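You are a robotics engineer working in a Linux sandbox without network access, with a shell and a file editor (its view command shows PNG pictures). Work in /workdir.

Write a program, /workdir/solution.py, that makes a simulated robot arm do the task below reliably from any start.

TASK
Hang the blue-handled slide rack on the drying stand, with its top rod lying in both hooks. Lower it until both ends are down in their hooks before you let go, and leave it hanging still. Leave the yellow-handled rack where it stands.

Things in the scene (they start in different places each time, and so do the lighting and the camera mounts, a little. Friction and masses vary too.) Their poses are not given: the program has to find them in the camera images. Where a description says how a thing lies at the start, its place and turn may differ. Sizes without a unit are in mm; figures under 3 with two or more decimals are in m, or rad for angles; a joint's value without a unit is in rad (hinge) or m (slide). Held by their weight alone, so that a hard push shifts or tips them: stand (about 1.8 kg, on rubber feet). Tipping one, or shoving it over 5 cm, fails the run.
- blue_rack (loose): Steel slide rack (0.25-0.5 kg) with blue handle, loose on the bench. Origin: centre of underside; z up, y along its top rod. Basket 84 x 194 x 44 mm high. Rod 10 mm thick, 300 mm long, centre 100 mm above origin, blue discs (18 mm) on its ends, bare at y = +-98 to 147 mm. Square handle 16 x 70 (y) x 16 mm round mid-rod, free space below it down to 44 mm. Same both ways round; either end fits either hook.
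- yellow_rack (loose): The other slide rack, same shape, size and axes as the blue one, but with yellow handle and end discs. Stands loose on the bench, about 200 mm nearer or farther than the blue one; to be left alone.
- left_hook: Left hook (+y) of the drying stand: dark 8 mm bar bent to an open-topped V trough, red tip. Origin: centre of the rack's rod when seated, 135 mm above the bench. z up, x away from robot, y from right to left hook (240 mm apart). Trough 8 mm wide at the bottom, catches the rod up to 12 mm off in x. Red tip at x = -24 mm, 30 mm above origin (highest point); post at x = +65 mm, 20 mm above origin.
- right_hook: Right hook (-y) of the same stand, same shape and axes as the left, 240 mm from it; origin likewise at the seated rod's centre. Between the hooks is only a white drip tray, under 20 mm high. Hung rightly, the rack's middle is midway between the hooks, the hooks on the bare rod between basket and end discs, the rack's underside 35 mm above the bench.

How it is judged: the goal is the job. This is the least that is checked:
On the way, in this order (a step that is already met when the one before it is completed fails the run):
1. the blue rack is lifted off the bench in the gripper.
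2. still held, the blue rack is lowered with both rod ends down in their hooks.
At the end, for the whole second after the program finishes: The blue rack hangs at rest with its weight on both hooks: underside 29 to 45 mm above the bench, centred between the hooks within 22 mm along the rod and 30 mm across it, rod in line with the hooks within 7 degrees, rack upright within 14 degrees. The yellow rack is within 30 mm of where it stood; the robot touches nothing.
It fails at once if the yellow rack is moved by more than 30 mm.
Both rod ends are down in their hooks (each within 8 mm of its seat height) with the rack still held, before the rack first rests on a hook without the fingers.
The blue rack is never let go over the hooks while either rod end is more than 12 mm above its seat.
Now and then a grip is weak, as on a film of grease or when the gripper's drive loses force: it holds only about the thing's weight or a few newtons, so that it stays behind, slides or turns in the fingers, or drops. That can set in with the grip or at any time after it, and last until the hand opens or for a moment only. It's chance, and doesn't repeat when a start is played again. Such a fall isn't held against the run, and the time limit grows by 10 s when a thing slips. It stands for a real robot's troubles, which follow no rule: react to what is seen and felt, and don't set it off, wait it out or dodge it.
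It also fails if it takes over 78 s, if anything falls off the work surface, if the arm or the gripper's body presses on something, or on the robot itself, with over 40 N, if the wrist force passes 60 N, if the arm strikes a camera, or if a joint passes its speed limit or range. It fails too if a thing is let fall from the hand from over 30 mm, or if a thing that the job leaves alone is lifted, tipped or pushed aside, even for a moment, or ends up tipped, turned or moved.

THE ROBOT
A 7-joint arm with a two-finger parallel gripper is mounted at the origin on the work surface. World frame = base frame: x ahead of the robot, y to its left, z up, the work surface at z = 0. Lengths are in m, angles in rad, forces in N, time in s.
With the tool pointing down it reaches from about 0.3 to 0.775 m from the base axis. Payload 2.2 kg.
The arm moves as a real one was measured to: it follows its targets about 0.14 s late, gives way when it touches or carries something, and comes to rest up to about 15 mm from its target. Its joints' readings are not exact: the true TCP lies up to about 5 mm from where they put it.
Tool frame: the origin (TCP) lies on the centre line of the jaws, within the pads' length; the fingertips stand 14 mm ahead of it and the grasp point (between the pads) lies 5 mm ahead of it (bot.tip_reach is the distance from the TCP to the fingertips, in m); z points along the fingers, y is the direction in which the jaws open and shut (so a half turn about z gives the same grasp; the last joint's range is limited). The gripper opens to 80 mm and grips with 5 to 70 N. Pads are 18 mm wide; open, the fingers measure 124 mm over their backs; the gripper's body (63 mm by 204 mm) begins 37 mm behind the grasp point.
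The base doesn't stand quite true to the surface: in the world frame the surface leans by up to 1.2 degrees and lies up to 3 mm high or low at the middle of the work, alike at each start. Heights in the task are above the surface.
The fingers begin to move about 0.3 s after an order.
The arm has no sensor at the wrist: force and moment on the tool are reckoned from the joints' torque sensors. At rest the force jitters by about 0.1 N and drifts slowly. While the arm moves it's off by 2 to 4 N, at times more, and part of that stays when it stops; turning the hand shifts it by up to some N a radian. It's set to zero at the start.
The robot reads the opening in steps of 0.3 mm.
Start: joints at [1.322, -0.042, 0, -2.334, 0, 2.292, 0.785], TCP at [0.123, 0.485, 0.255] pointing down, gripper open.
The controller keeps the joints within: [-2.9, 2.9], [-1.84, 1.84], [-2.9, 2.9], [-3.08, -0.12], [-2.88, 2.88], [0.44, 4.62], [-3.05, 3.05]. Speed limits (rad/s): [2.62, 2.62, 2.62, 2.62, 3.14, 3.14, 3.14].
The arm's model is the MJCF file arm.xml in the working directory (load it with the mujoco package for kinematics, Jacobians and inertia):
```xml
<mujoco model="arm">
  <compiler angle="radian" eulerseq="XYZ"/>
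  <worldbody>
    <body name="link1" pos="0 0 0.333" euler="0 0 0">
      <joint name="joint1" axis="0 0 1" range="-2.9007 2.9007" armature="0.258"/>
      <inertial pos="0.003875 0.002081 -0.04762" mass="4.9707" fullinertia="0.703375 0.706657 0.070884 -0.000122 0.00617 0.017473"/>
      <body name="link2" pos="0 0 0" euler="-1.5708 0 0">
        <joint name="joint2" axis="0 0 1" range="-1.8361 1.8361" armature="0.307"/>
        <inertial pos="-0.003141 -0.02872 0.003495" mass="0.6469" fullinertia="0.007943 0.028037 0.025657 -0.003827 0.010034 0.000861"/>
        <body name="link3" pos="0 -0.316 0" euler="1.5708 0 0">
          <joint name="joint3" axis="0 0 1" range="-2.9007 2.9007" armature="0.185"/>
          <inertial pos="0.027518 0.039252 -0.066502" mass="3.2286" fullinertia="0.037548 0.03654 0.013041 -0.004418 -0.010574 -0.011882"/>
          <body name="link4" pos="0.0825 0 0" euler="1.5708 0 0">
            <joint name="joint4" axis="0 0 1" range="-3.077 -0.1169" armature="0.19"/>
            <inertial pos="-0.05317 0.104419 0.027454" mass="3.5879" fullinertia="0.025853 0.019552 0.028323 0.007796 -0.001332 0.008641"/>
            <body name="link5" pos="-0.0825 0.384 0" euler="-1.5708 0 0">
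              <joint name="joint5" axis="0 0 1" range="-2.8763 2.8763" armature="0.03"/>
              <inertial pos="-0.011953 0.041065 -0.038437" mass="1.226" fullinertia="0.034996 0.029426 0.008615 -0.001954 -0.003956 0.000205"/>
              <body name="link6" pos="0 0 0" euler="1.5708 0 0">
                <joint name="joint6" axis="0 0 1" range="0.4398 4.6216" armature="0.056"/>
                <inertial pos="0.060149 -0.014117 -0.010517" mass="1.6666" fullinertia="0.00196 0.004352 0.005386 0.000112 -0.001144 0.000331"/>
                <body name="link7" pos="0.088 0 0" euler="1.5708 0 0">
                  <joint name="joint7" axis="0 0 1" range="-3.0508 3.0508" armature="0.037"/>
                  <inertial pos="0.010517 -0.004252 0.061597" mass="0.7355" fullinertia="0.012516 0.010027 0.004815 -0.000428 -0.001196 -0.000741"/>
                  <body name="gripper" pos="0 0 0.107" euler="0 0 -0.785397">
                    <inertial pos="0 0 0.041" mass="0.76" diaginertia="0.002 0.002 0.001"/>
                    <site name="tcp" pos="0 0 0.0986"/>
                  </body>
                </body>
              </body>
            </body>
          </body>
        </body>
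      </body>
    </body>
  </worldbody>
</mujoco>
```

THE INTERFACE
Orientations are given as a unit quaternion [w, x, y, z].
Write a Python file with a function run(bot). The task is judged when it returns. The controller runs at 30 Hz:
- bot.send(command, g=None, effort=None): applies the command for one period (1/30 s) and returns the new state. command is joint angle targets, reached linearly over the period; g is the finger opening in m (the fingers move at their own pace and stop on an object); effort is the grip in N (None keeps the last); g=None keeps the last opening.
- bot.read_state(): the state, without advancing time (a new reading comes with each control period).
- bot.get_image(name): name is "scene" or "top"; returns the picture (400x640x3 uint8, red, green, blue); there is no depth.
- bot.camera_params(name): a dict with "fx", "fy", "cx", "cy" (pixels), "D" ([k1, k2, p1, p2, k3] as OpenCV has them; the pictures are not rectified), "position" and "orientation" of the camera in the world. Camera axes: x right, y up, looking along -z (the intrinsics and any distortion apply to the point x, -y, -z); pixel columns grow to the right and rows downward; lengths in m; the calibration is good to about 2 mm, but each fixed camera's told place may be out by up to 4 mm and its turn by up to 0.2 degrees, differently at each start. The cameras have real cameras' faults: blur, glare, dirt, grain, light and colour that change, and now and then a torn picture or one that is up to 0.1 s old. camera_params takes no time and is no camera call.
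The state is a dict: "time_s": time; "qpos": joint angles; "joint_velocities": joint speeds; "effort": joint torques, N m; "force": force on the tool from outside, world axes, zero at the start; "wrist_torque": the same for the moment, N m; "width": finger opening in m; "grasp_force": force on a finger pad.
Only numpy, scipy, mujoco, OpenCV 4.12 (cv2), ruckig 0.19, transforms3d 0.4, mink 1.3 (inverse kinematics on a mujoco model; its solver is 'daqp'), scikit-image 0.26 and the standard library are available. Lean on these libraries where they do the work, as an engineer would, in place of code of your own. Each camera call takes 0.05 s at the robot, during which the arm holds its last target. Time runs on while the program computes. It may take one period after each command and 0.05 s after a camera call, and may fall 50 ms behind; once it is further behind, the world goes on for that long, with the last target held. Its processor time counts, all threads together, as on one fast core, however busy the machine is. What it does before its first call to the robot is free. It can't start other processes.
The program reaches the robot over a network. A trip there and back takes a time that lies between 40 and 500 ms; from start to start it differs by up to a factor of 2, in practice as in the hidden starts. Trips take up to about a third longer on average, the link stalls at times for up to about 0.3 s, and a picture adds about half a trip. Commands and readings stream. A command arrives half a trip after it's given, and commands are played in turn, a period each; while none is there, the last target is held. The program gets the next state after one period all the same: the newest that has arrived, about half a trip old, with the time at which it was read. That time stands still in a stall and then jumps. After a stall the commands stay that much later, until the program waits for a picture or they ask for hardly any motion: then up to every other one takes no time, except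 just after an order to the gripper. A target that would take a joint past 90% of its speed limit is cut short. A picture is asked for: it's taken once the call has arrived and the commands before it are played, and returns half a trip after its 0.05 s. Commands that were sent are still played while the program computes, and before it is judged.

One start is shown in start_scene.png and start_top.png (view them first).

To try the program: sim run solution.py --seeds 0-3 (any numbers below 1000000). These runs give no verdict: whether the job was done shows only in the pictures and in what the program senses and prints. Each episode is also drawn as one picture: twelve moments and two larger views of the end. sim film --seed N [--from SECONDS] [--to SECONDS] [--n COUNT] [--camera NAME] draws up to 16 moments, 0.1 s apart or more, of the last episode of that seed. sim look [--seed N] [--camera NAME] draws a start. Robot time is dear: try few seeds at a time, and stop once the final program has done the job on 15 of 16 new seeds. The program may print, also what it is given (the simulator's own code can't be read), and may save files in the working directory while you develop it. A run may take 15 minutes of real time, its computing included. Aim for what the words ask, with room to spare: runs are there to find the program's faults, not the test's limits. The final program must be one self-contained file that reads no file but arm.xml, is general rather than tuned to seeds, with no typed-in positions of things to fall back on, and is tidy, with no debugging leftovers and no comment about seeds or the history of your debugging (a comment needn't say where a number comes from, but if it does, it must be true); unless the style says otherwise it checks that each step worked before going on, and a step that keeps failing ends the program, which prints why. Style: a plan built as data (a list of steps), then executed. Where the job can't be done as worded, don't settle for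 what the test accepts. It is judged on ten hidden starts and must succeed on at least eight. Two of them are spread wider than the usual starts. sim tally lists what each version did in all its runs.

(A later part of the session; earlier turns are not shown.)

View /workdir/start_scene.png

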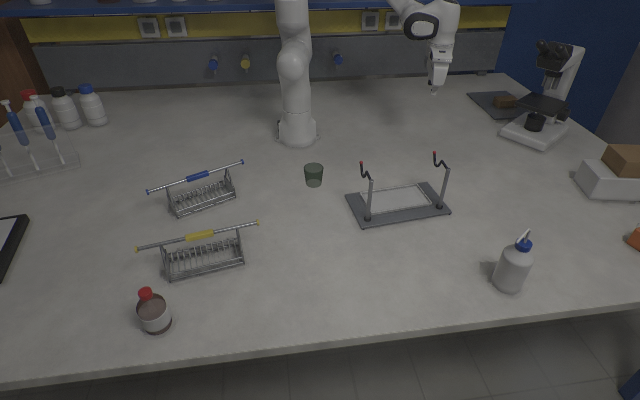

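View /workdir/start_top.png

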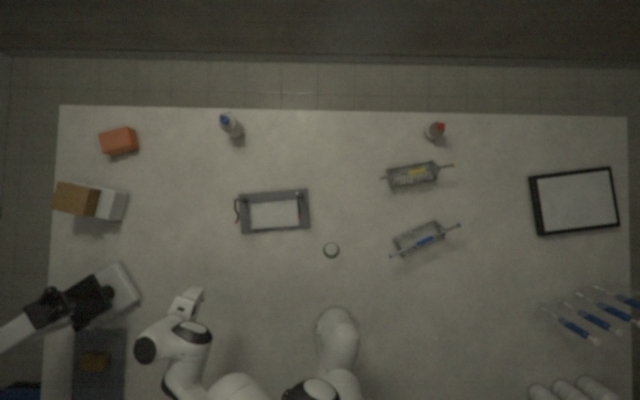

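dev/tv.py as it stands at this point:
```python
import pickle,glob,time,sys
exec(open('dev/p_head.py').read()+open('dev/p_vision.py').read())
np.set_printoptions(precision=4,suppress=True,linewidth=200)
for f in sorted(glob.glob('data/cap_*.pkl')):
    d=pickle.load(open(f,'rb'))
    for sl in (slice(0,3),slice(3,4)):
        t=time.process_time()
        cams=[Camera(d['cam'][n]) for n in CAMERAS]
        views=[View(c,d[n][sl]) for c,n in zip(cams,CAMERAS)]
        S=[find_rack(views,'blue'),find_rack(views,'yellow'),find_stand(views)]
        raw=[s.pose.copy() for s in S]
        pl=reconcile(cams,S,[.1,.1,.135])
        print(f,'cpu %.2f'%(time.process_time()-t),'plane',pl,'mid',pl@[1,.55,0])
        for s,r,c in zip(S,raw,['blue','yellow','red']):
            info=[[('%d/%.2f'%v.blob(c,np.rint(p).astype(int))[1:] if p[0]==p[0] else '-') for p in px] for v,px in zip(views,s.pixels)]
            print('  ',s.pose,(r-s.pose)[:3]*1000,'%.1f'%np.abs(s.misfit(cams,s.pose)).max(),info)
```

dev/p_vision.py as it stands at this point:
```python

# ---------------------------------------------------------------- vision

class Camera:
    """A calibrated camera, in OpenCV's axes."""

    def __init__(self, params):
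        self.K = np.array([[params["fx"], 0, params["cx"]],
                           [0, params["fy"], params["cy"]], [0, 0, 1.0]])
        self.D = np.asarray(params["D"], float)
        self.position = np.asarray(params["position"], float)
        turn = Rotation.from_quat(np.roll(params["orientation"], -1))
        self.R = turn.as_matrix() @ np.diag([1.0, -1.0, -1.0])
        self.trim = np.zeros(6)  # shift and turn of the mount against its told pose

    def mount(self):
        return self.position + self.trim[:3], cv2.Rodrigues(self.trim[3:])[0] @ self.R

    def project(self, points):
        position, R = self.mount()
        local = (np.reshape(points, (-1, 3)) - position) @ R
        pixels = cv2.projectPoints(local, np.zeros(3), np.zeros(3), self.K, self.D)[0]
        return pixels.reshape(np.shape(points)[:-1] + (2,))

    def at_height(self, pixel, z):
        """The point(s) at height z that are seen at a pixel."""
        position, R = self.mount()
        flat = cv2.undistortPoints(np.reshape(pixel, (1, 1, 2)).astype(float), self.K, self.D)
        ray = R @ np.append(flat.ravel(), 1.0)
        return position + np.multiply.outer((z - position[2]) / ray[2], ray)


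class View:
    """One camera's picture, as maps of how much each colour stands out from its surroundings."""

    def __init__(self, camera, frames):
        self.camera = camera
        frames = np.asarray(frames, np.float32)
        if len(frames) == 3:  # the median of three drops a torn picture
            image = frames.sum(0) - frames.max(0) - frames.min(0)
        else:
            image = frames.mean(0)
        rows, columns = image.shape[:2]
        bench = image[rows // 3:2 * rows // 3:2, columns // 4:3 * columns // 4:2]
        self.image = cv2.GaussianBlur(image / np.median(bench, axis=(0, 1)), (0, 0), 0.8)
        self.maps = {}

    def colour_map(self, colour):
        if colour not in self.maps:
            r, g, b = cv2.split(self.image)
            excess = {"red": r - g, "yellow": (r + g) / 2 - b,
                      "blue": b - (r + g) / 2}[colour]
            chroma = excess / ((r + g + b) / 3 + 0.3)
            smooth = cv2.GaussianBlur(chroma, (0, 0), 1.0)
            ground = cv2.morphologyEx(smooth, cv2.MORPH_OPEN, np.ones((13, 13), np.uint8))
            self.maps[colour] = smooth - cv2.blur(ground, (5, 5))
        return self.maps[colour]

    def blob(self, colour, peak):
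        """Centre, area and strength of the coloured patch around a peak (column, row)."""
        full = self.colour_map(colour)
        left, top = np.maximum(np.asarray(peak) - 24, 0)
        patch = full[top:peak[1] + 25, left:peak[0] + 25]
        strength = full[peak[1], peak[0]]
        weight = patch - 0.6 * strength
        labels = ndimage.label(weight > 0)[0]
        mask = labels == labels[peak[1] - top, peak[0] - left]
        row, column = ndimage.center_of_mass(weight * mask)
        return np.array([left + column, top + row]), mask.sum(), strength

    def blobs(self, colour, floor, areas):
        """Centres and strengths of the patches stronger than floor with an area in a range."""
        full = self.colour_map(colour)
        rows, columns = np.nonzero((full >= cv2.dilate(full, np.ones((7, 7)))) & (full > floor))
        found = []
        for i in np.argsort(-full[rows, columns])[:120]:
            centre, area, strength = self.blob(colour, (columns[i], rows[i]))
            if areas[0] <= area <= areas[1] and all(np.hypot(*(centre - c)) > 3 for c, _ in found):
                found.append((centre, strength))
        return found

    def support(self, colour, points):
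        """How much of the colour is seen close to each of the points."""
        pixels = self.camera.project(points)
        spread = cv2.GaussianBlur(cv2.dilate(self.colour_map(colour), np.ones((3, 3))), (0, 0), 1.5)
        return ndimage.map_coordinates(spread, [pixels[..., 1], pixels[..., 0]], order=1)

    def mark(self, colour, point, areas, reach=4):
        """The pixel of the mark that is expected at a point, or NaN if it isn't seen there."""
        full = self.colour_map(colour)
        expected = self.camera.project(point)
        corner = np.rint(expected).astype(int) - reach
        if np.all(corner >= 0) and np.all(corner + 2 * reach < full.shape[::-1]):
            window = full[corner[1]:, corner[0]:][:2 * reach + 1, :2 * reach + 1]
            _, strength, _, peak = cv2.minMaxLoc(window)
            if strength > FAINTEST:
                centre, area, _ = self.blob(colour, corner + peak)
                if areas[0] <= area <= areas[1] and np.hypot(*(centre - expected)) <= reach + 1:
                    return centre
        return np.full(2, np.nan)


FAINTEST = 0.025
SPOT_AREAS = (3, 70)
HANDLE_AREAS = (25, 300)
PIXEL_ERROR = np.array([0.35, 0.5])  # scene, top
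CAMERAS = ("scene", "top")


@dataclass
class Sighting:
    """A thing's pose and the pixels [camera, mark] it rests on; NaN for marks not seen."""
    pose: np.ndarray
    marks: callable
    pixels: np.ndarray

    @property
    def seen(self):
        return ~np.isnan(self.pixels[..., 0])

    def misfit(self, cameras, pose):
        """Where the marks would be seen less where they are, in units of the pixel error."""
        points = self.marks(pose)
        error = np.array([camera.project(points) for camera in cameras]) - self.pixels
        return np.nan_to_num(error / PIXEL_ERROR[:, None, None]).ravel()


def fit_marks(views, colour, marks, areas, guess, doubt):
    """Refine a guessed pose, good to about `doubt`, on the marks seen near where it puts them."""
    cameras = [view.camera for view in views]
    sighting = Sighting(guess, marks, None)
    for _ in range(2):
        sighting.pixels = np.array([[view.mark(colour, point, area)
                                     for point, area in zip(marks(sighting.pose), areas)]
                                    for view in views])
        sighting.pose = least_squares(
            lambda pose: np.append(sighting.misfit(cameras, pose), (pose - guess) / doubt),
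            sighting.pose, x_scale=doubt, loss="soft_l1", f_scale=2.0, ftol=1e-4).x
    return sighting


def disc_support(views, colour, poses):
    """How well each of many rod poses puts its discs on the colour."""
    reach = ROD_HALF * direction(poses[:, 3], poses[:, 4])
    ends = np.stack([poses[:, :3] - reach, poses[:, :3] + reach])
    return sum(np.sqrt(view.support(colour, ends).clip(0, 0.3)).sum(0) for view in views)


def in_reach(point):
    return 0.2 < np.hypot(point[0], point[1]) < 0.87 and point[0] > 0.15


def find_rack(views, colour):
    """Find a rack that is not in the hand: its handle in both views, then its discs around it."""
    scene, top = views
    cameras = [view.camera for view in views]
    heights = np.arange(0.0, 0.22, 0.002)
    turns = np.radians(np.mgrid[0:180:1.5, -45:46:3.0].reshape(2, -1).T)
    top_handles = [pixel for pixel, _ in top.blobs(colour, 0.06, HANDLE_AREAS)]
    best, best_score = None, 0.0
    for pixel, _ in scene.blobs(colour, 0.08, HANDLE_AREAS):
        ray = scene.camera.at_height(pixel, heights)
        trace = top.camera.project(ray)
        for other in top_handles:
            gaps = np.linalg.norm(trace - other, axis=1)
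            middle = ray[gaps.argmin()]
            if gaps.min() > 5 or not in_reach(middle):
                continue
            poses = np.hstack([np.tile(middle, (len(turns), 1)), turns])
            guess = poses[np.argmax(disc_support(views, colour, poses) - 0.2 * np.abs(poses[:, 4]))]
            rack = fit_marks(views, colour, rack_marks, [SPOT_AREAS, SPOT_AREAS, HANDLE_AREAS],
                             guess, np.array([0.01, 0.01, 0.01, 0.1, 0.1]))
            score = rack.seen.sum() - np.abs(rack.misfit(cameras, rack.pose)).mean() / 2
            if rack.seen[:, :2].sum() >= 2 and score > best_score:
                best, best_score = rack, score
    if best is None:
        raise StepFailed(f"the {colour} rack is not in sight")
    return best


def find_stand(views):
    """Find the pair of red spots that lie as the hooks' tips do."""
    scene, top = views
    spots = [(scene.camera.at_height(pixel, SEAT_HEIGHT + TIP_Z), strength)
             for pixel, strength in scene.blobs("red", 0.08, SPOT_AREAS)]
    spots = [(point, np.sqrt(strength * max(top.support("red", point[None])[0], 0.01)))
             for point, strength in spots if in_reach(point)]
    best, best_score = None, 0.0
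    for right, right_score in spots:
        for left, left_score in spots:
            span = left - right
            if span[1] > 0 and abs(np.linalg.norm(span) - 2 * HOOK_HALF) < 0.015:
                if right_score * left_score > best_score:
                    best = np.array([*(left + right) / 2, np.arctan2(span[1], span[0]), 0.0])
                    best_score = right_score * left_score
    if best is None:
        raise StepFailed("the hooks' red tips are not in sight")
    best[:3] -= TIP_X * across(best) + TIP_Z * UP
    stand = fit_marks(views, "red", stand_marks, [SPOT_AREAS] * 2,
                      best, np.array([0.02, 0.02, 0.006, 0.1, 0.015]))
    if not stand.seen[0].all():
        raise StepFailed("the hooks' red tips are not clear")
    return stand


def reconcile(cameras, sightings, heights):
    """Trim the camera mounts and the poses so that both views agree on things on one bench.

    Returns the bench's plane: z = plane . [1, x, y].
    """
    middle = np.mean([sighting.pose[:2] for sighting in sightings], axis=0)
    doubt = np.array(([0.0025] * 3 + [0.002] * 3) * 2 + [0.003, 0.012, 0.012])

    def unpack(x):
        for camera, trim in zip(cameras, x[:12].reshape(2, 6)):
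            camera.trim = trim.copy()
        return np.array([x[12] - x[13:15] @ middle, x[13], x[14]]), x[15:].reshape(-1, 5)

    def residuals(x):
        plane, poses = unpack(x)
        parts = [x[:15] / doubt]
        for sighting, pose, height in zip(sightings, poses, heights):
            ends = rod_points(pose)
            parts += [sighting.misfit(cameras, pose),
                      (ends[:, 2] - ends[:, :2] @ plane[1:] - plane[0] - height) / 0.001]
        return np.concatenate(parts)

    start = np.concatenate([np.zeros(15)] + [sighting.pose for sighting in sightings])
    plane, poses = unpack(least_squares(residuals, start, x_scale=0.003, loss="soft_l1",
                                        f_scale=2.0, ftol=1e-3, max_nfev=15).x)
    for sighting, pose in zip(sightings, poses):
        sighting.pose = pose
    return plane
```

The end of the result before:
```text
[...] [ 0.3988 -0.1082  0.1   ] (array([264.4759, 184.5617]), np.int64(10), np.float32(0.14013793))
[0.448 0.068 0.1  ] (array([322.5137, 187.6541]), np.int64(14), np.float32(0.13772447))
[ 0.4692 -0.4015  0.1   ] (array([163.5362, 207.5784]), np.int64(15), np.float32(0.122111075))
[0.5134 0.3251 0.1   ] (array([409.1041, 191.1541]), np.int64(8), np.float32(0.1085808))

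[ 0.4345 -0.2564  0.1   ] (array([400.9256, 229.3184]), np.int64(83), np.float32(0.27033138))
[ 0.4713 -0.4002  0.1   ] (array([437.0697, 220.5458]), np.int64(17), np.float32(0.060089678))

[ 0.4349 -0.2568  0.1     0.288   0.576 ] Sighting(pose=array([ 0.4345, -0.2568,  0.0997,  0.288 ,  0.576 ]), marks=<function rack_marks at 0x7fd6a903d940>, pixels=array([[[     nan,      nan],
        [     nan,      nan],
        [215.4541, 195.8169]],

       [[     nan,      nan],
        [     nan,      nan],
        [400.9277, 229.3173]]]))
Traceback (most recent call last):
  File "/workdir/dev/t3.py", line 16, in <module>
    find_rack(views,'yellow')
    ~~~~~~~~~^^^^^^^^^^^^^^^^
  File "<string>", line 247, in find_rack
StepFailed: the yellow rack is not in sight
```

```bash
cd /workdir; python - <<'E'
s=open('dev/p_vision.py').read()
a=s.index('def disc_support'); b=s.index('def in_reach')
s=s[:a]+'''def rod_support(views, colour, poses, half):
    """How well each of many rod poses puts the points `half` from its middle on the colour."""
    reach = half * direction(poses[:, 3], poses[:, 4])
    ends = np.stack([poses[:, :3] - reach, poses[:, :3] + reach])
    return sum(np.tanh(view.support(colour, ends).clip(0) / usual).sum(0)
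               for view, usual in zip(views, DISC_STRENGTH))


'''+s[b:]
s=s.replace('''            guess = poses[np.argmax(disc_support(views, colour, poses) - 0.2 * np.abs(poses[:, 4]))]
''','''            scores = sum(rod_support(views, colour, poses, half) for half in (0.03, ROD_HALF))
            guess = poses[np.argmax(scores - np.abs(poses[:, 4]))]
''').replace('"yellow": (r + g) / 2 - b','"yellow": g - b').replace("PIXEL_ERROR = np","DISC_STRENGTH = (0.2, 0.07)  # scene, top\nPIXEL_ERROR = np")
open('dev/p_vision.py','w').write(s)
E
python dev/tv.py | tail -16
cat > dev/armtest.py <<'E'
import numpy as np, pickle, mujoco, mink
from scipy.spatial.transform import Rotation as Rot
def run(bot):
    m=mujoco.MjModel.from_xml_path('arm.xml'); c=mink.Configuration(m)
    q=bot.read_state()['qpos'].copy(); c.update(q)
    T=mink.FrameTask('tcp','site',1,1); P=mink.PostureTask(m,[0,0,.02,0,0,0,0]); P.set_target(q)
    log=[]
    cur=np.array([.123,.485,.255,1.322])
    def go(g,t,w):
        nonlocal cur
        g=np.array(g); n=int(t*30)
        for i in range(n+int(w*30)):
            u=min(1,(i+1)/n); u=u**3*(10-15*u+6*u*u); p=cur+(g-cur)*u
            R=Rot.from_euler('z',p[3])*Rot.from_euler('x',np.pi)
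            T.set_target(mink.SE3.from_rotation_and_translation(mink.SO3.from_matrix(R.as_matrix()),p[:3]))
            for _ in range(2): c.integrate_inplace(mink.solve_ik(c,[T,P],1/30,'daqp',1e-4),1/30)
            s=bot.send(c.q.copy()); log.append((p,c.q.copy(),s))
        cur=g
    go([.55,.15,.3,1.57],2,1.5)
    go([.553,.15,.3,1.57],.2,.8);go([.556,.15,.3,1.57],.2,.8);go([.553,.15,.3,1.57],.2,.8);go([.55,.15,.3,1.57],.2,.8)
    go([.55,.15,.24,1.57],2.5,1.)
    go([.68,-.2,.24,2.6],2,1.5)
    pickle.dump(log,open('data/arm.pkl','wb'))
E
sim run dev/armtest.py --seeds 0
cat > dev/armplot.py <<'E'
import pickle,numpy as np,mujoco
np.set_printoptions(precision=1,suppress=True,linewidth=200)
m=mujoco.MjModel.from_xml_path('arm.xml');d=mujoco.MjData(m)
L=pickle.load(open('data/arm.pkl','rb'))
for i,(p,q,s) in enumerate(L):
    if i%6==0:
        d.qpos=s['qpos'];mujoco.mj_kinematics(m,d)
        print(i,'%.2f'%s['time_s'],p[:3]*1e3,(d.site_xpos[0]-p[:3])*1e3,(s['qpos']-q)*1e3,s['force'],s['wrist_torque']*10)
E
python dev/armplot.py; python -c "import matplotlib"
```

```text
data/cap_1799214171216.pkl cpu 0.16 plane [ 0.004  -0.0066  0.0004] mid 0.00035953694015053233
   [ 0.5952 -0.2216  0.1004  2.2701  0.0091] [-0.3339  0.2768  1.2034] 1.3 [['18/0.27', '11/0.16', '140/0.25'], ['23/0.05', '25/0.04', '74/0.27']]
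   [ 0.4365 -0.2554  0.1008  1.8066  0.001 ] [-1.0943  0.1593  0.2555] 1.4 [['15/0.10', '10/0.12', '114/0.28'], ['17/0.05', '19/0.04', '83/0.24']]
   [ 0.5986  0.1611  0.1349  1.3218 -0.0001] [-1.0261  0.4711  0.1079] 0.5 [['11/0.36', '8/0.27'], ['18/0.06', '17/0.08']]
data/cap_1799214171216.pkl cpu 0.16 plane [ 0.0039 -0.0064  0.0003] mid 0.000349898047712214
   [ 0.5953 -0.2215  0.1005  2.2704  0.009 ] [-0.3191  0.2285  1.2802] 1.3 [['18/0.27', '11/0.17', '141/0.25'], ['22/0.05', '22/0.04', '74/0.27']]
   [ 0.4366 -0.2553  0.1008  1.8062  0.0012] [-1.135   0.077   0.2566] 1.4 [['15/0.10', '10/0.12', '113/0.28'], ['17/0.05', '19/0.04', '83/0.24']]
   [0.5986 0.1612 0.1349 1.3203 0.0001] [-1.1189  0.4207  0.0737] 0.6 [['11/0.36', '8/0.27'], ['18/0.06', '18/0.08']]
data/cap_1799214171418.pkl cpu 0.19 plane [-0.0069  0.011  -0.0059] mid -0.0008547655976761543
   [ 0.4763 -0.3635  0.1005  1.2341 -0.0013] [-1.2307 -1.427  -0.3453] 1.7 [['12/0.28', '15/0.31', '112/0.44'], ['17/0.08', '20/0.07', '67/0.25']]
   [ 0.6608 -0.1953  0.1018  1.2205 -0.0013] [-0.8435 -1.0789 -0.1533] 1.0 [['18/0.23', '14/0.24', '146/0.34'], ['20/0.05', '17/0.03', '79/0.23']]
   [ 0.5793  0.188   0.1331  1.4486 -0.0021] [-1.9142 -0.4105 -1.0517] 0.9 [['8/0.22', '8/0.22'], ['18/0.07', '24/0.04']]
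data/cap_1799214171418.pkl cpu 0.19 plane [-0.0085  0.014  -0.0054] mid -0.0007752548096772725
   [ 0.4763 -0.3633  0.1001  1.2343 -0.0001] [-1.3641 -1.1427 -0.4074] 1.8 [['11/0.29', '15/0.31', '116/0.44'], ['17/0.09', '18/0.07', '69/0.25']]
   [ 0.6607 -0.1957  0.1021  1.2177  0.    ] [-0.7541 -0.9546  0.0998] 1.2 [['15/0.26', '14/0.26', '142/0.36'], ['19/0.05', '18/0.03', '79/0.23']]
   [ 0.5792  0.1877  0.1334  1.4438 -0.0017] [-1.8925 -0.277  -0.8946] 0.8 [['8/0.23', '7/0.20'], ['19/0.07', '22/0.04']]
seed 0: ran (15.91 s)
  peaks (forces smoothed over 0.04 s; joint_speed as a share of its limit): {'wrist_N': 1.52, 'joint_speed': 0.47}
seed 0 drawn, picture: /workdir/pics/film_7_0.png
1 run
0 0.00 [123. 485. 255.] [ 0.  -0.7 -0.5] [-0.4 -0.9 -0.  -2.2  0.   0.4 -0.4] [0. 0. 0.] [-0. -0. -0.]
6 0.14 [128.6 480.6 255.6] [-5.6  3.7 -1.1] [12.5  8.   0.3  6.8  0.   0.4 16. ] [0.1 0.  0. ] [-0.  -0.1 -0. ]
12 0.34 [153.5 461.  258.2] [-30.3  23.1  -3.7] [71.2 44.7  1.  42.2  0.1  1.6 90.3] [-1.  -0.4 -0.1] [-0.9  1.1  0.4]
18 0.53 [202.3 422.8 263.4] [-70.7  57.6 -10.6] [177.2 102.4   1.7  88.6   0.4   8.9 224.8] [-1.5  1.5 -0.5] [ 1.9  1.5 -0.4]
24 0.72 [271.  368.9 270.6] [-111.2   96.3  -19.9] [302.7 134.9  -0.1  97.2   0.6  26.1 372.2] [-1.6  2.4 -2.3] [ 3.1  0.9 -0.6]
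30 0.93 [349.8 307.  278.9] [-126.4  115.4  -23.2] [370.9  76.   -7.1  19.8   0.6  47.  448.3] [-2.   0.9 -1.3] [1.1 2.7 0.1]
36 1.13 [426.6 246.8 287. ] [-130.6  116.8  -21.3] [ 375.2  -37.2  -12.7 -101.1    0.3   60.1  453.4] [-1.6  1.7 -1.5] [ 2.1  2.1 -0.3]
42 1.33 [489.5 197.5 293.6] [-119.1   95.3  -19. ] [ 299.8 -138.3  -14.8 -214.4    0.    82.4  369.2] [-1.3  0.6 -1.1] [ 0.7  2.  -0. ]
48 1.55 [530.4 165.4 297.9] [-89.7  57.1  -7.6] [ 180.5 -178.7  -15.5 -240.6   -0.    82.7  229.3] [-1.1  0.6 -0.6] [ 1.   1.9 -0.4]
54 1.74 [547.8 151.7 299.8] [-55.3  27.8  -2.4] [  95.2 -135.   -15.9 -180.6    0.    68.   122.6] [ 0.5  0.3 -0.5] [ 0.6 -0.7 -0.5]
60 1.95 [550. 150. 300.] [-19.    3.6  -3.4] [ 31.4 -53.6 -16.1 -82.    0.   44.   39.4] [-0.5  1.1 -1.1] [ 1.9  1.4 -0.6]
66 2.16 [550. 150. 300.] [-3.3 -3.3 -5.2] [ 12.1 -11.  -16.1 -30.9   0.   29.8  12.1] [-1.   0.9 -1.4] [ 1.2  1.6 -0.3]
72 2.34 [550. 150. 300.] [-1.9 -1.7 -4.7] [ 12.   -6.  -14.  -22.7   0.   25.6  11.1] [-1.9  0.6 -1.3] [0.4 2.8 0.1]
78 2.56 [550. 150. 300.] [-2.  -1.  -4.4] [ 12.   -6.  -12.8 -21.9   0.   24.8  11.1] [-1.8  0.1 -1.3] [-0.3  2.7  0.2]
84 2.73 [550. 150. 300.] [-2.  -1.  -4.4] [ 12.   -6.  -12.8 -21.9   0.   24.7  11.1] [-1.9  0.1 -1.5] [-0.3  2.6  0.3]
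90 2.96 [550. 150. 300.] [-2.  -1.  -4.4] [ 12.   -6.  -12.8 -21.9   0.   24.7  11.1] [-1.6  0.1 -1.4] [-0.2  2.3  0.4]
96 3.15 [550. 150. 300.] [-2.  -1.  -4.4] [ 12.   -6.  -12.8 -21.9   0.   24.7  11.1] [-1.5 -0.  -1.6] [-0.3  2.3  0.2]
102 3.33 [550. 150. 300.] [-2.  -1.  -4.4] [ 12.   -6.  -12.8 -21.9   0.   24.7  11.1] [-1.6  0.1 -1.4] [-0.4  2.2  0.3]
108 3.55 [552.4 150.  300. ] [-4.4 -1.  -4.4] [ 13.1 -12.6 -12.7 -30.6   0.   26.7  12.2] [-1.6  0.  -1.2] [-0.2  2.4  0.1]
114 3.75 [553. 150. 300.] [-5.  -1.  -4.3] [ 13.4 -14.4 -12.8 -32.6   0.   27.2  12.5] [-1.8  0.3 -2. ] [0.1 2.6 0.1]
120 3.95 [553. 150. 300.] [-4.2 -0.8 -3. ] [ 13.4 -14.1 -12.8 -29.1   0.   25.3  12.5] [-2.4  0.3 -0.7] [0.3 4.2 0.3]
126 4.15 [553. 150. 300.] [-3.9 -0.7 -2.7] [ 13.4 -13.6 -12.8 -27.7   0.   24.7  12.5] [-2.4  1.4 -0.4] [ 1.8  3.8 -0.3]
132 4.34 [553. 150. 300.] [-3.9 -0.7 -2.9] [ 13.4 -13.2 -12.8 -27.6   0.   24.7  12.5] [-2.   1.  -1.1] [ 1.3  3.1 -0.1]
138 4.55 [555.4 150.  300. ] [-6.2 -0.7 -3. ] [ 14.4 -19.7 -12.7 -36.3   0.   26.7  13.6] [-2.   0.9 -1. ] [ 1.1  3.  -0. ]
144 4.75 [556. 150. 300.] [-6.7 -0.6 -2.9] [ 14.7 -21.1 -12.8 -38.    0.   27.2  13.8] [-2.1  0.4 -1.1] [ 0.6  3.1 -0. ]
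150 4.94 [556. 150. 300.] [-4.9 -0.3 -2.6] [ 14.6 -16.6 -12.8 -31.4   0.   25.7  13.7] [-2.3  1.  -1.5] [ 1.3  3.7 -0. ]
156 5.15 [556. 150. 300.] [-3.9 -0.1 -3.1] [ 14.3 -12.9 -12.8 -27.8   0.   25.2  13.6] [-2.6 -0.1 -0.6] [-0.5  4.2  0.4]
162 5.35 [556. 150. 300.] [-3.8 -0.1 -3.1] [ 14.3 -12.5 -12.8 -27.4   0.   25.   13.6] [-2.6 -0.  -0.1] [-0.6  4.5  0.5]
168 5.53 [553.6 150.  300. ] [-1.5 -0.1 -3.1] [ 13.3  -5.9 -12.8 -18.6   0.   22.8  12.5] [-2.5 -0.4 -0.4] [-0.9  4.3  0.5]
174 5.75 [553. 150. 300.] [-0.9 -0.1 -3.1] [ 13.   -4.1 -12.8 -16.3   0.   22.1  12.2] [-2.3 -0.3 -0.2] [-0.6  3.9  0.4]
180 5.95 [553. 150. 300.] [-1.  -0.2 -3.2] [ 13.   -4.1 -12.8 -16.2   0.   21.1  12.2] [-1.9 -0.1 -0.6] [-0.3  3.2  0.3]
186 6.15 [553. 150. 300.] [-1.1 -0.2 -3.2] [ 13.   -4.1 -12.8 -16.2   0.   21.   12.2] [-1.9  0.2 -0.7] [0.1 3.2 0.1]
192 6.35 [553. 150. 300.] [-1.1 -0.2 -3.2] [ 13.   -4.1 -12.8 -16.2   0.   21.   12.2] [-1.9  0.3 -0.5] [0.1 3.2 0.2]
198 6.55 [550.6 150.  300. ] [ 1.3 -0.2 -3.2] [ 11.9   2.4 -12.8  -7.6   0.   19.   11.1] [-1.9  0.2 -0.6] [0.  3.2 0.3]
204 6.72 [550. 150. 300.] [ 1.9 -0.2 -3.2] [ 11.6   4.2 -12.8  -5.3   0.   18.3  10.8] [-1.7  0.3 -0.7] [0.3 3.  0. ]
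210 6.95 [550. 150. 300.] [ 1.7 -0.2 -3.3] [ 11.6   4.2 -12.8  -5.3   0.   17.3  10.8] [-2.5  0.8 -0.5] [ 0.9  4.  -0.1]
216 7.14 [550. 150. 300.] [ 1.7 -0.2 -3.3] [ 11.6   4.2 -12.8  -5.3   0.   17.2  10.8] [-2.5  0.7 -0.7] [ 1.1  4.1 -0. ]
222 7.35 [550. 150. 300.] [ 1.7 -0.2 -3.3] [ 11.6   4.2 -12.8  -5.3   0.   17.2  10.8] [-2.4  0.9 -0.6] [ 1.   3.9 -0. ]
228 7.54 [550.  150.  299.9] [ 1.7 -0.2 -3.2] [ 11.6   4.1 -12.8  -5.2   0.   17.   10.8] [-2.3  1.  -0.7] [1.1 3.8 0. ]
234 7.76 [550.  150.  298.8] [ 1.7 -0.2 -2.2] [ 11.6   3.  -12.8  -3.8   0.   14.4  10.8] [-2.2  1.  -0.9] [ 1.2  3.6 -0.1]
240 7.93 [550.  150.  295.9] [ 1.7 -0.2  0.8] [ 11.6  -0.2 -12.8   0.1   0.    7.3  10.8] [-2.1  0.9 -0.9] [ 1.4  3.4 -0. ]
246 8.15 [550.  150.  290.7] [ 1.7 -0.2  5.9] [ 11.6  -5.7 -12.8   6.8   0.   -4.9  10.8] [-2.1  1.  -0.7] [ 1.3  3.3 -0.1]
252 8.35 [550.  150.  283.7] [ 1.1 -0.4 11.2] [ 11.6 -11.9 -12.8  14.    0.  -21.8  10.8] [-1.8 -0.4  0.4] [-0.8  2.9  0.4]
258 8.56 [550.  150.  275.2] [-0.5 -0.8 14. ] [ 11.6 -15.3 -12.8  19.8   0.  -41.3  10.8] [-2.   1.3  0.5] [ 2.2  3.6 -0.4]
264 8.73 [550.  150.  266.3] [-0.7 -0.9 16.6] [ 11.6 -18.3 -12.8  23.6   0.  -51.2  10.8] [-0.5  0.8 -0.1] [ 1.2  0.9 -0.3]
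270 8.94 [550.  150.  257.7] [-0.6 -0.9 15.8] [ 11.6 -17.9 -12.8  22.5   0.  -50.3  10.8] [-2.8 -0.   0.3] [-0.1  4.8  0.4]
276 9.15 [550.  150.  250.3] [-0.6 -0.9 13.7] [ 11.6 -15.7 -12.8  19.7   0.  -45.6  10.8] [-1.1  1.3  0.3] [ 2.2  1.9 -0.4]
282 9.35 [550.  150.  244.8] [-0.6 -0.9 10.8] [ 11.6 -12.3 -12.8  16.5   0.  -39.2  10.8] [ 0.   0.7 -0.7] [ 1.1 -0.4 -0.3]
288 9.55 [550.  150.  241.5] [-0.5 -0.9  7.3] [ 11.6  -7.6 -12.8  13.    0.  -31.3  10.8] [-2.   0.3 -0.1] [0.2 3.2 0.2]
294 9.73 [550.  150.  240.2] [-0.5 -0.9  4.3] [ 11.6  -3.4 -12.8  10.5   0.  -24.7  10.8] [-1.1 -0.4 -0.3] [-0.8  1.5  0.4]
300 9.95 [550. 150. 240.] [-0.5 -0.9  1.8] [ 11.6   0.3 -12.8   8.2   0.  -18.7  10.8] [-1.5 -0.5  1.3] [-0.9  3.   0.5]
306 10.15 [550. 150. 240.] [-0.5 -0.9  0.8] [ 11.6   1.6 -12.8   7.3   0.  -16.5  10.8] [-1.3  0.7  0.9] [ 1.2  2.6 -0.1]
312 10.34 [550. 150. 240.] [-0.5 -0.9  0.8] [ 11.6   1.7 -12.8   7.2   0.  -16.3  10.8] [-1.3  0.4  0.8] [ 0.6  2.6 -0.1]
318 10.53 [550. 150. 240.] [-0.5 -0.9  0.8] [ 11.6   1.7 -12.8   7.2   0.  -16.2  10.8] [-1.4  0.5  0.7] [ 0.8  2.6 -0.1]
324 10.74 [550. 150. 240.] [-0.5 -0.9  0.8] [ 11.6   1.7 -12.8   7.2   0.  -16.2  10.8] [-1.3  0.4  0.8] [0.8 2.6 0. ]
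330 10.94 [550. 150. 240.] [-0.5 -0.9  0.8] [ 11.6   1.7 -12.8   7.2   0.  -16.2  10.9] [-1.3  0.4  0.9] [0.9 2.6 0. ]
336 11.15 [551.7 145.4 240. ] [-2.2  3.7  0.8] [ 20.1   0.4 -12.7   5.5   0.  -15.8  33.1] [-1.4  0.5  0.6] [0.8 2.6 0. ]
342 11.33 [559.3 125.  240. ] [-9.7 24.1  0.8] [ 57.6  -6.4 -12.5  -4.1  -0.  -13.  128.5] [-2.   0.5  0.2] [0.6 3.3 0.1]
348 11.55 [574.2  85.  240. ] [-22.4  56.3   0.8] [116.1 -26.2 -12.3 -32.   -0.1  -4.4 271.4] [-2.3  2.1 -1.1] [ 2.7  3.3 -0.4]
354 11.74 [595.1  28.7 240. ] [-36.6  85.9   0. ] [166.6 -66.1 -12.3 -91.5  -0.1  16.4 410.1] [-2.7  0.6 -0.6] [0.7 4.1 0.1]
360 11.95 [619.1 -35.9 240. ] [-45.7 100.5   0.2] [ 182.7 -117.6  -12.5 -169.    -0.1   48.3  477.3] [-1.7  0.9 -0.7] [ 1.3  2.8 -0.2]
366 12.15 [642.4 -98.8 240. ] [-46.9 102.1   0.8] [ 171.  -159.9  -12.7 -239.2    0.    90.2  477.4] [-2.1  0.7 -0.8] [ 0.9  3.4 -0.5]
372 12.36 [ 661.6 -150.4  240. ] [-42.6  85.7   0.5] [ 132.2 -172.9  -12.9 -268.6    0.1  109.3  395.9] [-3.8 -0.5 -0.5] [-1.2  6.7 -0.5]
378 12.55 [ 674.  -183.9  240. ] [-34.9  62.5   0.1] [  91.1 -156.5  -12.9 -250.7    0.1  106.5  289.8] [-4.2 -0.5  0.2] [-0.9  7.  -0.9]
384 12.75 [ 679.3 -198.2  240. ] [-22.8  31.7  -1.2] [  47.7 -103.8  -12.8 -173.4    0.1   79.5  157.1] [-5.5 -1.3  0.6] [-1.8  9.1 -1.4]
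390 12.95 [ 680. -200.  240.] [-11.3   7.8  -3.1] [ 17.9 -45.8 -12.8 -84.9   0.1  47.1  54.9] [-4.6 -2.9 -0.4] [-4.6  7.6 -0.7]
396 13.15 [ 680. -200.  240.] [-4.8  0.1 -4.2] [ 10.  -16.4 -12.8 -39.8   0.1  30.8  18. ] [-4.7 -1.8 -0.9] [-2.7  8.  -1.1]
402 13.34 [ 680. -200.  240.] [-3.   0.6 -3.7] [ 10.  -11.5 -11.3 -30.5   0.1  26.5  13.8] [-7.2 -2.3 -0.4] [-4.3 11.9 -1.6]
408 13.55 [ 680. -200.  240.] [-2.8  0.8 -3.2] [ 10.  -11.5 -10.9 -29.3   0.1  25.4  13.2] [-7.2 -1.3 -0.5] [-2.5 11.9 -1.9]
414 13.75 [ 680. -200.  240.] [-2.8  0.8 -3.2] [ 10.  -11.5 -10.9 -29.3   0.1  25.4  13.1] [-7.  -1.7 -0.5] [-2.9 11.3 -1.6]
420 13.96 [ 680. -200.  240.] [-2.8  0.8 -3.2] [ 10.  -11.5 -10.9 -29.3   0.1  25.4  13.1] [-7.2 -1.5 -0.3] [-2.7 11.7 -1.8]
426 14.16 [ 680. -200.  240.] [-2.8  0.8 -3.2] [ 10.  -11.5 -10.9 -29.3   0.1  25.4  13.1] [-6.9 -1.5 -0.4] [-2.7 11.7 -1.8]
432 14.35 [ 680. -200.  240.] [-2.8  0.8 -3.2] [ 10.  -11.5 -10.9 -29.3   0.1  25.4  13.1] [-7.  -1.6 -0.4] [-2.7 11.5 -1.8]
Traceback (most recent call last):
  File "<string>", line 1, in <module>
    import matplotlib
ModuleNotFoundError: No module named 'matplotlib'
```

```bash
cd /workdir; cat >> dev/p_vision.py <<'E'

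def find_held_rack(views, expected):
    """Find the blue rack near where the hand should have it; it may have slid or swung."""
    slide, drop, swing = np.mgrid[-0.036:0.037:0.004, -0.008:0.025:0.004,
                                  -0.4:0.41:0.025].reshape(3, -1)
    poses = np.tile(expected, (len(slide), 1))
    poses[:, :3] += np.outer(slide, direction(expected[3])) - np.outer(drop, UP)
    poses[:, 4] += swing
    scores = rod_support(views, "blue", poses, ROD_HALF) - 5 * np.hypot(slide, drop) - np.abs(swing)
    rack = fit_marks(views, "blue", rod_points, [SPOT_AREAS] * 2, poses[scores.argmax()],
                     np.array([0.005, 0.005, 0.006, 0.015, 0.03]))
    if not rack.seen.any(axis=0).all():
        raise StepFailed("the blue rack's ends are not where the hand should have them")
    return rack

E
cat > dev/p_arm.py <<'E'

# ---------------------------------------------------------------- arm

# How far each joint stops short of its target because of friction (rad).
STICTION = np.array([0.010, 0.006, 0.010, 0.015, 0.015, 0.018, 0.010])
GRIP_WIDTHS = (0.012, 0.0235)  # openings that the square handle can fill
FORCE_LIMIT = 25.0


@dataclass(frozen=True)
class Pace:
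    speed: float         # m/s
    acceleration: float  # m/s^2


TRAVEL = Pace(0.50, 1.0)
CARRY = Pace(0.35, 0.7)
NEAR = Pace(0.15, 0.5)
GENTLE = Pace(0.04, 0.2)
FEEL = Pace(0.008, 0.1)


class Arm:
    """Moves the tool between poses given like a rod's: that of a rod lying in the jaws."""

    def __init__(self, bot):
        self.bot = bot
        model = mujoco.MjModel.from_xml_path("arm.xml")
        self.ik = mink.Configuration(model)
        self.fk = mink.Configuration(model)
        self.tool_task = mink.FrameTask("tcp", "site", position_cost=1.0, orientation_cost=0.5)
        self.elbow_task = mink.PostureTask(model, cost=[0, 0, 0.05, 0, 0, 0, 0])
        self.limits = [mink.ConfigurationLimit(model, min_distance_from_limits=0.06),
                       mink.VelocityLimit(model, {f"joint{i + 1}": 2.0 for i in range(7)})]
        self.state = bot.read_state()
        self.ik.update(self.state["qpos"])
        self.elbow_task.set_target(self.state["qpos"])
        self.goal = self.pose()
        self.trim = np.zeros(7)   # learnt offset that makes up for sag
        self.lean = np.zeros(7)   # -1..1, the way each joint was last driven
        self.driven = self.ik.q
        self.opening = self.effort = None
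        self.holding = False

    def pose(self):
        """The tool's pose by the joints' readings."""
        self.fk.update(self.state["qpos"])
        frame = self.fk.get_transform_frame_to_world("tcp", "site")
        x = frame.rotation().as_matrix()[:, 0]
        heading = np.arctan2(-x[0], x[1]) + np.pi / 2
        return np.array([*frame.translation(), heading, np.arcsin(x[2])])

    def tick(self):
        """Send one period's command, leaning on each joint the way it has to go."""
        turn = Rotation.from_euler("ZYX", [self.goal[3], -self.goal[4], np.pi]).as_matrix()
        self.tool_task.set_target(mink.SE3.from_rotation_and_translation(
            mink.SO3.from_matrix(turn), self.goal[:3]))
        self.ik.integrate_inplace(mink.solve_ik(self.ik, [self.tool_task, self.elbow_task], DT,
                                                "daqp", 1e-4, limits=self.limits), DT)
        target = self.ik.q + self.trim
        self.lean = np.clip(self.lean + np.clip((target - self.driven) / 0.001, -0.6, 0.6), -1, 1)
        self.driven = target
        self.state = self.bot.send(target + STICTION * self.lean, self.opening, self.effort)

    def trouble(self):
        """What is wrong with the latest readings, if anything."""
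        if self.holding and not GRIP_WIDTHS[0] < self.state["width"] < GRIP_WIDTHS[1]:
            return "the handle has left the fingers"
        return None

    def move(self, goal, pace, until=None):
        """Move along an arc about the base; stop early on `until()`, and on trouble.

        Returns whether `until` stopped it.
        """
        def polar(pose):
            return [np.hypot(pose[0], pose[1]), np.arctan2(pose[1], pose[0]), *pose[2:]]

        scale = np.array([1, 1.8, 1, 3.2, 2])  # per metre: radius, bearing, height, heading, slope
        generator, plan, out = ruckig.Ruckig(5, DT), ruckig.InputParameter(5), ruckig.OutputParameter(5)
        plan.current_position, plan.target_position = polar(self.goal), polar(goal)
        plan.max_velocity = pace.speed * scale
        plan.max_acceleration = pace.acceleration * scale
        plan.max_jerk = 6 * pace.acceleration * scale
        plan.synchronization = ruckig.Synchronization.Phase
        start_force = self.state["force"]
        result, trouble, stopped = ruckig.Result.Working, None, False
        while result == ruckig.Result.Working:
            result = generator.update(plan, out)
            out.pass_to_input(plan)
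            radius, bearing, *rest = out.new_position
            self.goal = np.array([radius * np.cos(bearing), radius * np.sin(bearing), *rest])
            self.tick()
            if not stopped:
                trouble = self.trouble()
                if np.linalg.norm(self.state["force"] - start_force) > FORCE_LIMIT:
                    trouble = "the tool has run into something"
                stopped = bool(trouble or (until and until()))
                if stopped:
                    plan.control_interface = ruckig.ControlInterface.Velocity
                    plan.max_acceleration, plan.max_jerk = 2 * scale, 20 * scale
        if trouble:
            raise StepFailed(trouble)
        return stopped

    def raise_to(self, z, pace):
        self.move(np.array([*self.goal[:2], max(z, self.goal[2]), *self.goal[3:]]), pace)

    def wait(self, done, least, most):
        """Hold the target until done() is true of three fresh readings in a row."""
        start = last = self.state["time_s"]
        count = 0
        while count < 3 and last - start < most:
            self.tick()
            if self.trouble():
                raise StepFailed(self.trouble())
            if self.state["time_s"] > last:
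                last = self.state["time_s"]
                count = count + 1 if last - start >= least and done() else 0
        return count == 3

    def rest(self):
        self.wait(lambda: np.abs(self.state["joint_velocities"]).max() < 0.012, 0.4, 1.5)

    def settle(self, tolerance):
        """Come to rest and trim out what is left between the joints and their targets."""
        self.rest()
        for _ in range(3):
            if np.abs(rod_points(self.pose()) - rod_points(self.goal)).max() < tolerance:
                break
            step = 0.8 * (self.ik.q - self.state["qpos"])
            for _ in range(4):
                self.trim = np.clip(self.trim + step / 4, -0.05, 0.05)
                self.tick()
            self.rest()

    def open(self, width):
        self.holding = False
        self.opening = width
        if not self.wait(lambda: abs(self.state["width"] - width) < 0.003, 0.0, 3.0):
            raise StepFailed("the fingers do not open")

    def close(self, effort):
        self.opening, self.effort = 0.0, effort
        self.wait(lambda: self.state["grasp_force"] > 0.7 * effort, 0.5, 2.0)
        self.holding = True

E
cat > dev/p_task.py <<'E'

# ---------------------------------------------------------------- the job

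OPENING = 0.056
GRIP_EFFORT = 50.0
CLEAR_HEIGHT = SEAT_HEIGHT + TIP_Z + ROD_HEIGHT + 0.025  # of the rod, with the basket over the hooks
HOVER = TIP_Z + 0.018  # of the rod above its seat, just clear of the tips
SEAT_FORCE = 6.0
SEAT_TOLERANCE = 0.004


def raised(pose, height):
    return pose + np.array([0, 0, height, 0, 0])


class Job:
    """What is known of the scene, and the steps that work on it."""

    def __init__(self, bot):
        self.bot = bot
        self.arm = Arm(bot)
        self.lookout = self.arm.goal.copy()  # the start pose hides nothing from the cameras
        self.cameras = [Camera(bot.camera_params(name)) for name in CAMERAS]
        self.rack = self.yellow = self.stand = self.bench = None
        self.in_hand = np.zeros(5)  # the rod's pose as seen less the tool's as read

    def look(self, frames):
        pictures = [[self.bot.get_image(name) for name in CAMERAS] for _ in range(frames)]
        self.arm.tick()
        return [View(camera, own) for camera, own in zip(self.cameras, zip(*pictures))]

    def look_at_held_rack(self, frames=1):
        """Measure how the rack sits in the hand, and return its pose."""
        views = self.look(frames)
        tool = self.arm.pose()
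        rack = find_held_rack(views, tool + self.in_hand).pose
        self.in_hand = rack - tool
        return rack

    def off_seat(self, rack):
        """How far each end of the rod is from its hook's seat: [end, (across, along, up)]."""
        rack = rack.copy()
        if np.cos(rack[3] - self.stand[3]) < 0:
            rack[3:] = rack[3] + np.pi, -rack[4]
        axes = np.array([across(self.stand), direction(self.stand[3]), UP])
        return (rod_points(rack, HOOK_HALF) - rod_points(self.stand, HOOK_HALF)) @ axes.T

    def is_seated(self, rack):
        return np.all(np.abs(self.off_seat(rack)) < [0.008, 0.016, SEAT_TOLERANCE])

    def survey(self):
        views = self.look(3)
        things = [find_rack(views, "blue"), find_rack(views, "yellow"), find_stand(views)]
        self.bench = reconcile(self.cameras, things, [ROD_HEIGHT, ROD_HEIGHT, SEAT_HEIGHT])
        self.rack, self.yellow, self.stand = (thing.pose for thing in things)

    def grasp_pose(self):
        """The way round that suits the last joint and needs the least turn to the stand."""
        pose = self.rack.copy()
        heading = self.stand[3] + half_turn(pose[3] - self.stand[3])
        if heading - np.arctan2(pose[1], pose[0]) > 3.65:
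            heading -= np.pi
        if np.cos(heading - pose[3]) < 0:
            pose[4] = -pose[4]
        pose[3] = heading
        return pose

    def reach(self):
        self.arm.opening = OPENING
        above = self.grasp_pose()
        above[2] = max(above[2] + 0.05, SEAT_HEIGHT + TIP_Z + 0.06)
        self.arm.move(above, TRAVEL)
        self.arm.move(raised(self.grasp_pose(), 0.04), CARRY)
        self.arm.settle(0.003)

    def grip(self):
        self.arm.move(self.grasp_pose(), NEAR)
        self.arm.settle(0.003)
        self.arm.close(GRIP_EFFORT)
        self.in_hand = np.zeros(5)
        if self.arm.trouble():
            raise StepFailed("the fingers did not close on the handle")
        if self.arm.state["grasp_force"] < 0.5 * GRIP_EFFORT:
            raise StepFailed("the grip is weak")

    def lift(self):
        self.arm.raise_to(CLEAR_HEIGHT, CARRY)

    def carry(self):
        self.arm.move(raised(self.stand, CLEAR_HEIGHT - SEAT_HEIGHT), CARRY)
        self.arm.rest()
        self.look_at_held_rack()

    def line_up(self):
        for _ in range(4):
            self.arm.move(raised(self.stand, HOVER) - self.in_hand, NEAR)
            self.arm.settle(0.002)
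            error = self.off_seat(self.look_at_held_rack()) - HOVER * UP
            if np.all(np.abs(error) < [0.003, 0.006, 0.005]):
                return
        raise StepFailed("the rod does not line up over the hooks")

    def lower(self):
        arm = self.arm
        seat = self.stand - self.in_hand
        free = arm.state["force"][2]
        arm.move(raised(seat, 0.003), GENTLE, until=lambda: arm.state["force"][2] - free > 2 * SEAT_FORCE)
        arm.move(raised(seat, -0.015), FEEL, until=lambda: arm.state["force"][2] - free > SEAT_FORCE)
        arm.rest()
        rack = self.look_at_held_rack()
        if not self.is_seated(rack):
            raise StepFailed("the rod is not down in both hooks")

    def let_go(self):
        self.arm.open(OPENING)

    def withdraw(self):
        self.arm.open(OPENING)
        self.arm.raise_to(self.lookout[2], CARRY)
        self.arm.move(self.lookout, TRAVEL)
        self.arm.rest()

    def find_again(self):
        self.withdraw()
        self.rack = find_rack(self.look(3), "blue").pose

    def confirm(self):
        self.rack = find_rack(self.look(3), "blue").pose
        if not self.is_seated(self.rack):
            raise StepFailed("the rack does not hang in both hooks")


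@dataclass(frozen=True)
class Step:
    name: str
    action: callable
    then: str | None      # the next step; None ends the job
    on_failure: str
    tries: int = 3


PLAN = [
    Step("survey", Job.survey, "reach", on_failure="survey"),
    Step("reach", Job.reach, "grip", on_failure="find again"),
    Step("grip", Job.grip, "lift", on_failure="find again"),
    Step("lift", Job.lift, "carry", on_failure="find again"),
    Step("carry", Job.carry, "line up", on_failure="find again"),
    Step("line up", Job.line_up, "lower", on_failure="find again"),
    Step("lower", Job.lower, "let go", on_failure="line up"),
    Step("let go", Job.let_go, "withdraw", on_failure="let go"),
    Step("withdraw", Job.withdraw, "confirm", on_failure="withdraw"),
    Step("confirm", Job.confirm, None, on_failure="find again"),
    Step("find again", Job.find_again, "reach", on_failure="find again"),
]


def run(bot):
    job = Job(bot)
    steps = {step.name: step for step in PLAN}
    failures = dict.fromkeys(steps, 0)
    name = PLAN[0].name
    while name:
        step = steps[name]
        try:
            step.action(job)
            name = step.then
        except StepFailed as reason:
            print(f"{job.arm.state['time_s']:.1f} s: '{name}' failed: {reason}")
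            failures[name] += 1
            if failures[name] >= step.tries:
                print(f"Giving up: '{name}' failed {step.tries} times.")
                return
            name = step.on_failure
    print(f"{job.arm.state['time_s']:.1f} s: the blue rack hangs in both hooks.")
E
cat > dev/wrap.py <<'E'

# ---- dev logging
import pickle, time as _t
_run=run
np.set_printoptions(precision=1,suppress=True,linewidth=200)
def _mm(p): return np.asarray(p)*1000
def run(bot):
    log={'s':[],'img':[],'ev':[],'cam':{n:bot.camera_params(n) for n in CAMERAS}}
    ot=Arm.tick
    def tick(a):
        ot(a); log['s'].append((a.goal.copy(),a.pose(),a.state,a.ik.q.copy(),a.trim.copy(),a.lean.copy()))
    Arm.tick=tick
    class B:
        def __getattr__(s,k): return getattr(bot,k)
        def get_image(s,n):
            i=bot.get_image(n); log['img'].append((bot.read_state()['time_s'],n,i)); return i
    ol=Job.look_at_held_rack
    fh=find_held_rack; last=[None]
    def f2(*a): last[0]=fh(*a); return last[0]
    globals()['find_held_rack']=f2
    def lk(j,*a,**k):
        r=ol(j,*a,**k); print('      held: off',_mm(j.off_seat(r)).ravel(),'in_hand',_mm(j.in_hand),'seen',last[0].seen.ravel()*1); return r
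    Job.look_at_held_rack=lk
    def w(st):
        def f(j):
            log['ev'].append((len(log['s']),st.name))
            try:
                if 'HOOK' in globals(): HOOK(st.name,j)
                return st.action(j)
            finally:
                s=j.arm.state
                print('%5.1f %-10s'%(s['time_s'],st.name),'err',_mm(j.arm.pose()-j.arm.goal),'F',s['force'],'w %.1f g %.1f'%(s['width']*1e3,s['grasp_force']))
                if st.name=='survey' and j.rack is not None: print('      rack',_mm(j.rack),'yel',_mm(j.yellow),'stand',_mm(j.stand)); log['poses']=(j.rack,j.yellow,j.stand)
                if st.name in('confirm','find again'): print('      rack',_mm(j.rack),'off',_mm(j.off_seat(j.rack)).ravel())
        return f
    import dataclasses
    PLAN[:]=[dataclasses.replace(s,action=w(s)) for s in PLAN]
    try: _run(B())
    finally:
        f='data/run_%d.pkl'%(_t.time()*1000%1e9); print(f); pickle.dump(log,open(f,'wb'))
E
cat > dev/build.sh <<'E'
cd /workdir; cat dev/p_head.py dev/p_vision.py dev/p_arm.py dev/p_task.py > solution.py; cat solution.py dev/wrap.py > dev/logged.py
E
sh dev/build.sh; sim run dev/logged.py --seeds 0-1
```

```text
seed 0: ran (55.43 s, 0.17 s of it while the program computed)
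  peaks (forces smoothed over 0.04 s; joint_speed as a share of its limit): {'wrist_N': 39.51, 'joint_speed': 0.37}
  printed:
      1.8 survey     err [0. 0. 0. 0. 0.] F [ 0.1 -0.1 -0. ] w 80.6 g 0.0
          rack [ 626.4 -272.7  103.1 2934.8   12.4] yel [ 435.4 -178.4  103.8 1079.7   -5.3] stand [ 585.1  161.6  135.6 1286.2   -5.4]
      8.6 reach      err [17.  21.8 12.8 37.2 23. ] F [ 2.8 -4.4 -1.1] w 56.1 g 0.0
     14.0 grip       err [  0.3 -16.9  19.8 -17.5  29.1] F [  0.4 -12.2  35.8] w 0.6 g 18.1
    14.0 s: 'grip' failed: the fingers did not close on the handle
     16.0 find again err [  0.3   8.3 -90.6   5.9 -33.2] F [ 2.7 -5.5 -3. ] w 56.1 g 0.0
          rack [ 626.4 -272.7  103.1 2934.8   12.4] off [  41.9 -294.6  -31.6  281.2 -515.9  -33.3]
    16.0 s: 'find again' failed: the tool has run into something
     21.9 find again err [ -5.7  -2.5 -33.3  -5.2 -57.1] F [-0.6  0.9 -0.6] w 56.1 g 0.0
          rack [ 614.7 -286.5  103.9 2892.8   11.1] off [  34.3 -306.1  -31.1  274.1 -537.5  -32.4]
     28.8 reach      err [17.5 21.4 12.5 34.  22.6] F [ 2.9 -3.  -0.6] w 56.1 g 0.0
     34.3 grip       err [ -1.3 -17.4  19.  -14.4  26.2] F [ -0.3 -11.   35.1] w 0.6 g 17.9
    34.3 s: 'grip' failed: the fingers did not close on the handle
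     36.4 find again err [  0.4   8.  -92.   -6.1 -35.2] F [ 1.2 -4.7 -3.2] w 56.1 g 0.0
          rack [ 614.7 -286.5  103.9 2892.8   11.1] off [  34.3 -306.1  -31.1  274.1 -537.5  -32.4]
    36.4 s: 'find again' failed: the tool has run into something
     42.2 find again err [ -6.2  -2.2 -32.8  -3.9 -59. ] F [-0.7  1.1 -0.4] w 56.1 g 0.0
          rack [ 600.6 -300.6  103.8 2862.5   15.7] off [  24.6 -320.   -30.6  264.6 -558.6  -33.1]
     48.6 reach      err [17.  22.4  5.1 37.4 15.9] F [ 2.7 -5.1 -0.1] w 56.1 g 0.0
     54.0 grip       err [ -0.5 -16.1  19.  -17.8  28.5] F [  0.5 -12.   34.3] w 0.6 g 17.1
    54.0 s: 'grip' failed: the fingers did not close on the handle
    Giving up: 'grip' failed 3 times.
    data/run_214600053.pkl
seed 1: ran (54.58 s, 0.13 s of it while the program computed)
  peaks (forces smoothed over 0.04 s; joint_speed as a share of its limit): {'wrist_N': 44.73, 'joint_speed': 0.48}
  printed:
      1.8 survey     err [-0.  0.  0.  0.  0.] F [-0.1  0.2  0.1] w 80.6 g 0.0
          rack [ 681.8 -208.1   98.5 2333.8    7.3] yel [ 457.6 -263.1   99.3 1754.8    3.3] stand [ 665.7  166.2  132.  1843.2    2.1]
      8.3 reach      err [ 13.8  24.5  13.2  37.9 -11.9] F [1.2 3.  0.3] w 56.1 g 0.0
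     13.7 grip       err [ -2.  -14.9  24.7 -14.9 -16.6] F [-6.6 -1.6 43.4] w 0.6 g 21.3
    13.7 s: 'grip' failed: the fingers did not close on the handle
     15.7 find again err [  -1.1    6.9 -100.4    4.6   26.4] F [ 1.4  4.2 -2.5] w 56.1 g 0.0
          rack [ 681.8 -208.1   98.5 2333.8    7.3] off [ -28.7 -350.7  -34.1 -141.7 -379.   -32.9]
    15.7 s: 'find again' failed: the tool has run into something
     21.4 find again err [ -8.   -3.8 -37.5  17.5 -48.7] F [ 0.8 -0.1 -0.6] w 56.1 g 0.0
          rack [ 670.  -226.8   99.9 2303.4   15.4] off [ -48.3 -367.1  -33.7 -154.9 -392.1  -30.5]
     27.9 reach      err [ 15.   24.2  13.9  35.2 -13.5] F [ 1.9  4.  -0.8] w 56.1 g 0.0
     33.3 grip       err [ -2.5 -14.5  23.3 -13.6 -13.9] F [-7.3 -1.8 41.2] w 0.6 g 20.4
    33.3 s: 'grip' failed: the fingers did not close on the handle
     35.3 find again err [ -0.3   5.7 -91.6   4.1  28.7] F [ 1.4  3.2 -2. ] w 56.1 g 0.0
          rack [ 670.  -226.8   99.9 2303.4   15.4] off [ -48.3 -367.1  -33.7 -154.9 -392.1  -30.5]
    35.3 s: 'find again' failed: the tool has run into something
     41.0 find again err [ -7.4  -2.2 -35.3  11.7 -47.9] F [0.  1.7 0.7] w 56.1 g 0.0
          rack [ 655.3 -248.6   99.5 2282.6   10.5] off [ -70.6 -385.3  -33.5 -172.7 -408.1  -31.5]
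     47.6 reach      err [ 15.9  23.2  13.7  34.1 -12.6] F [2.1 2.1 0.3] w 56.1 g 0.0
     53.1 grip       err [ -2.5 -15.   23.5 -24.7 -16.9] F [-4.4 -3.5 39.6] w 0.6 g 19.9
    53.1 s: 'grip' failed: the fingers did not close on the handle
    Giving up: 'grip' failed 3 times.
    data/run_214602215.pkl
seed 0 drawn, picture: /workdir/pics/film_9_0.png
seed 1 drawn, picture: /workdir/pics/film_9_1.png
2 run
```

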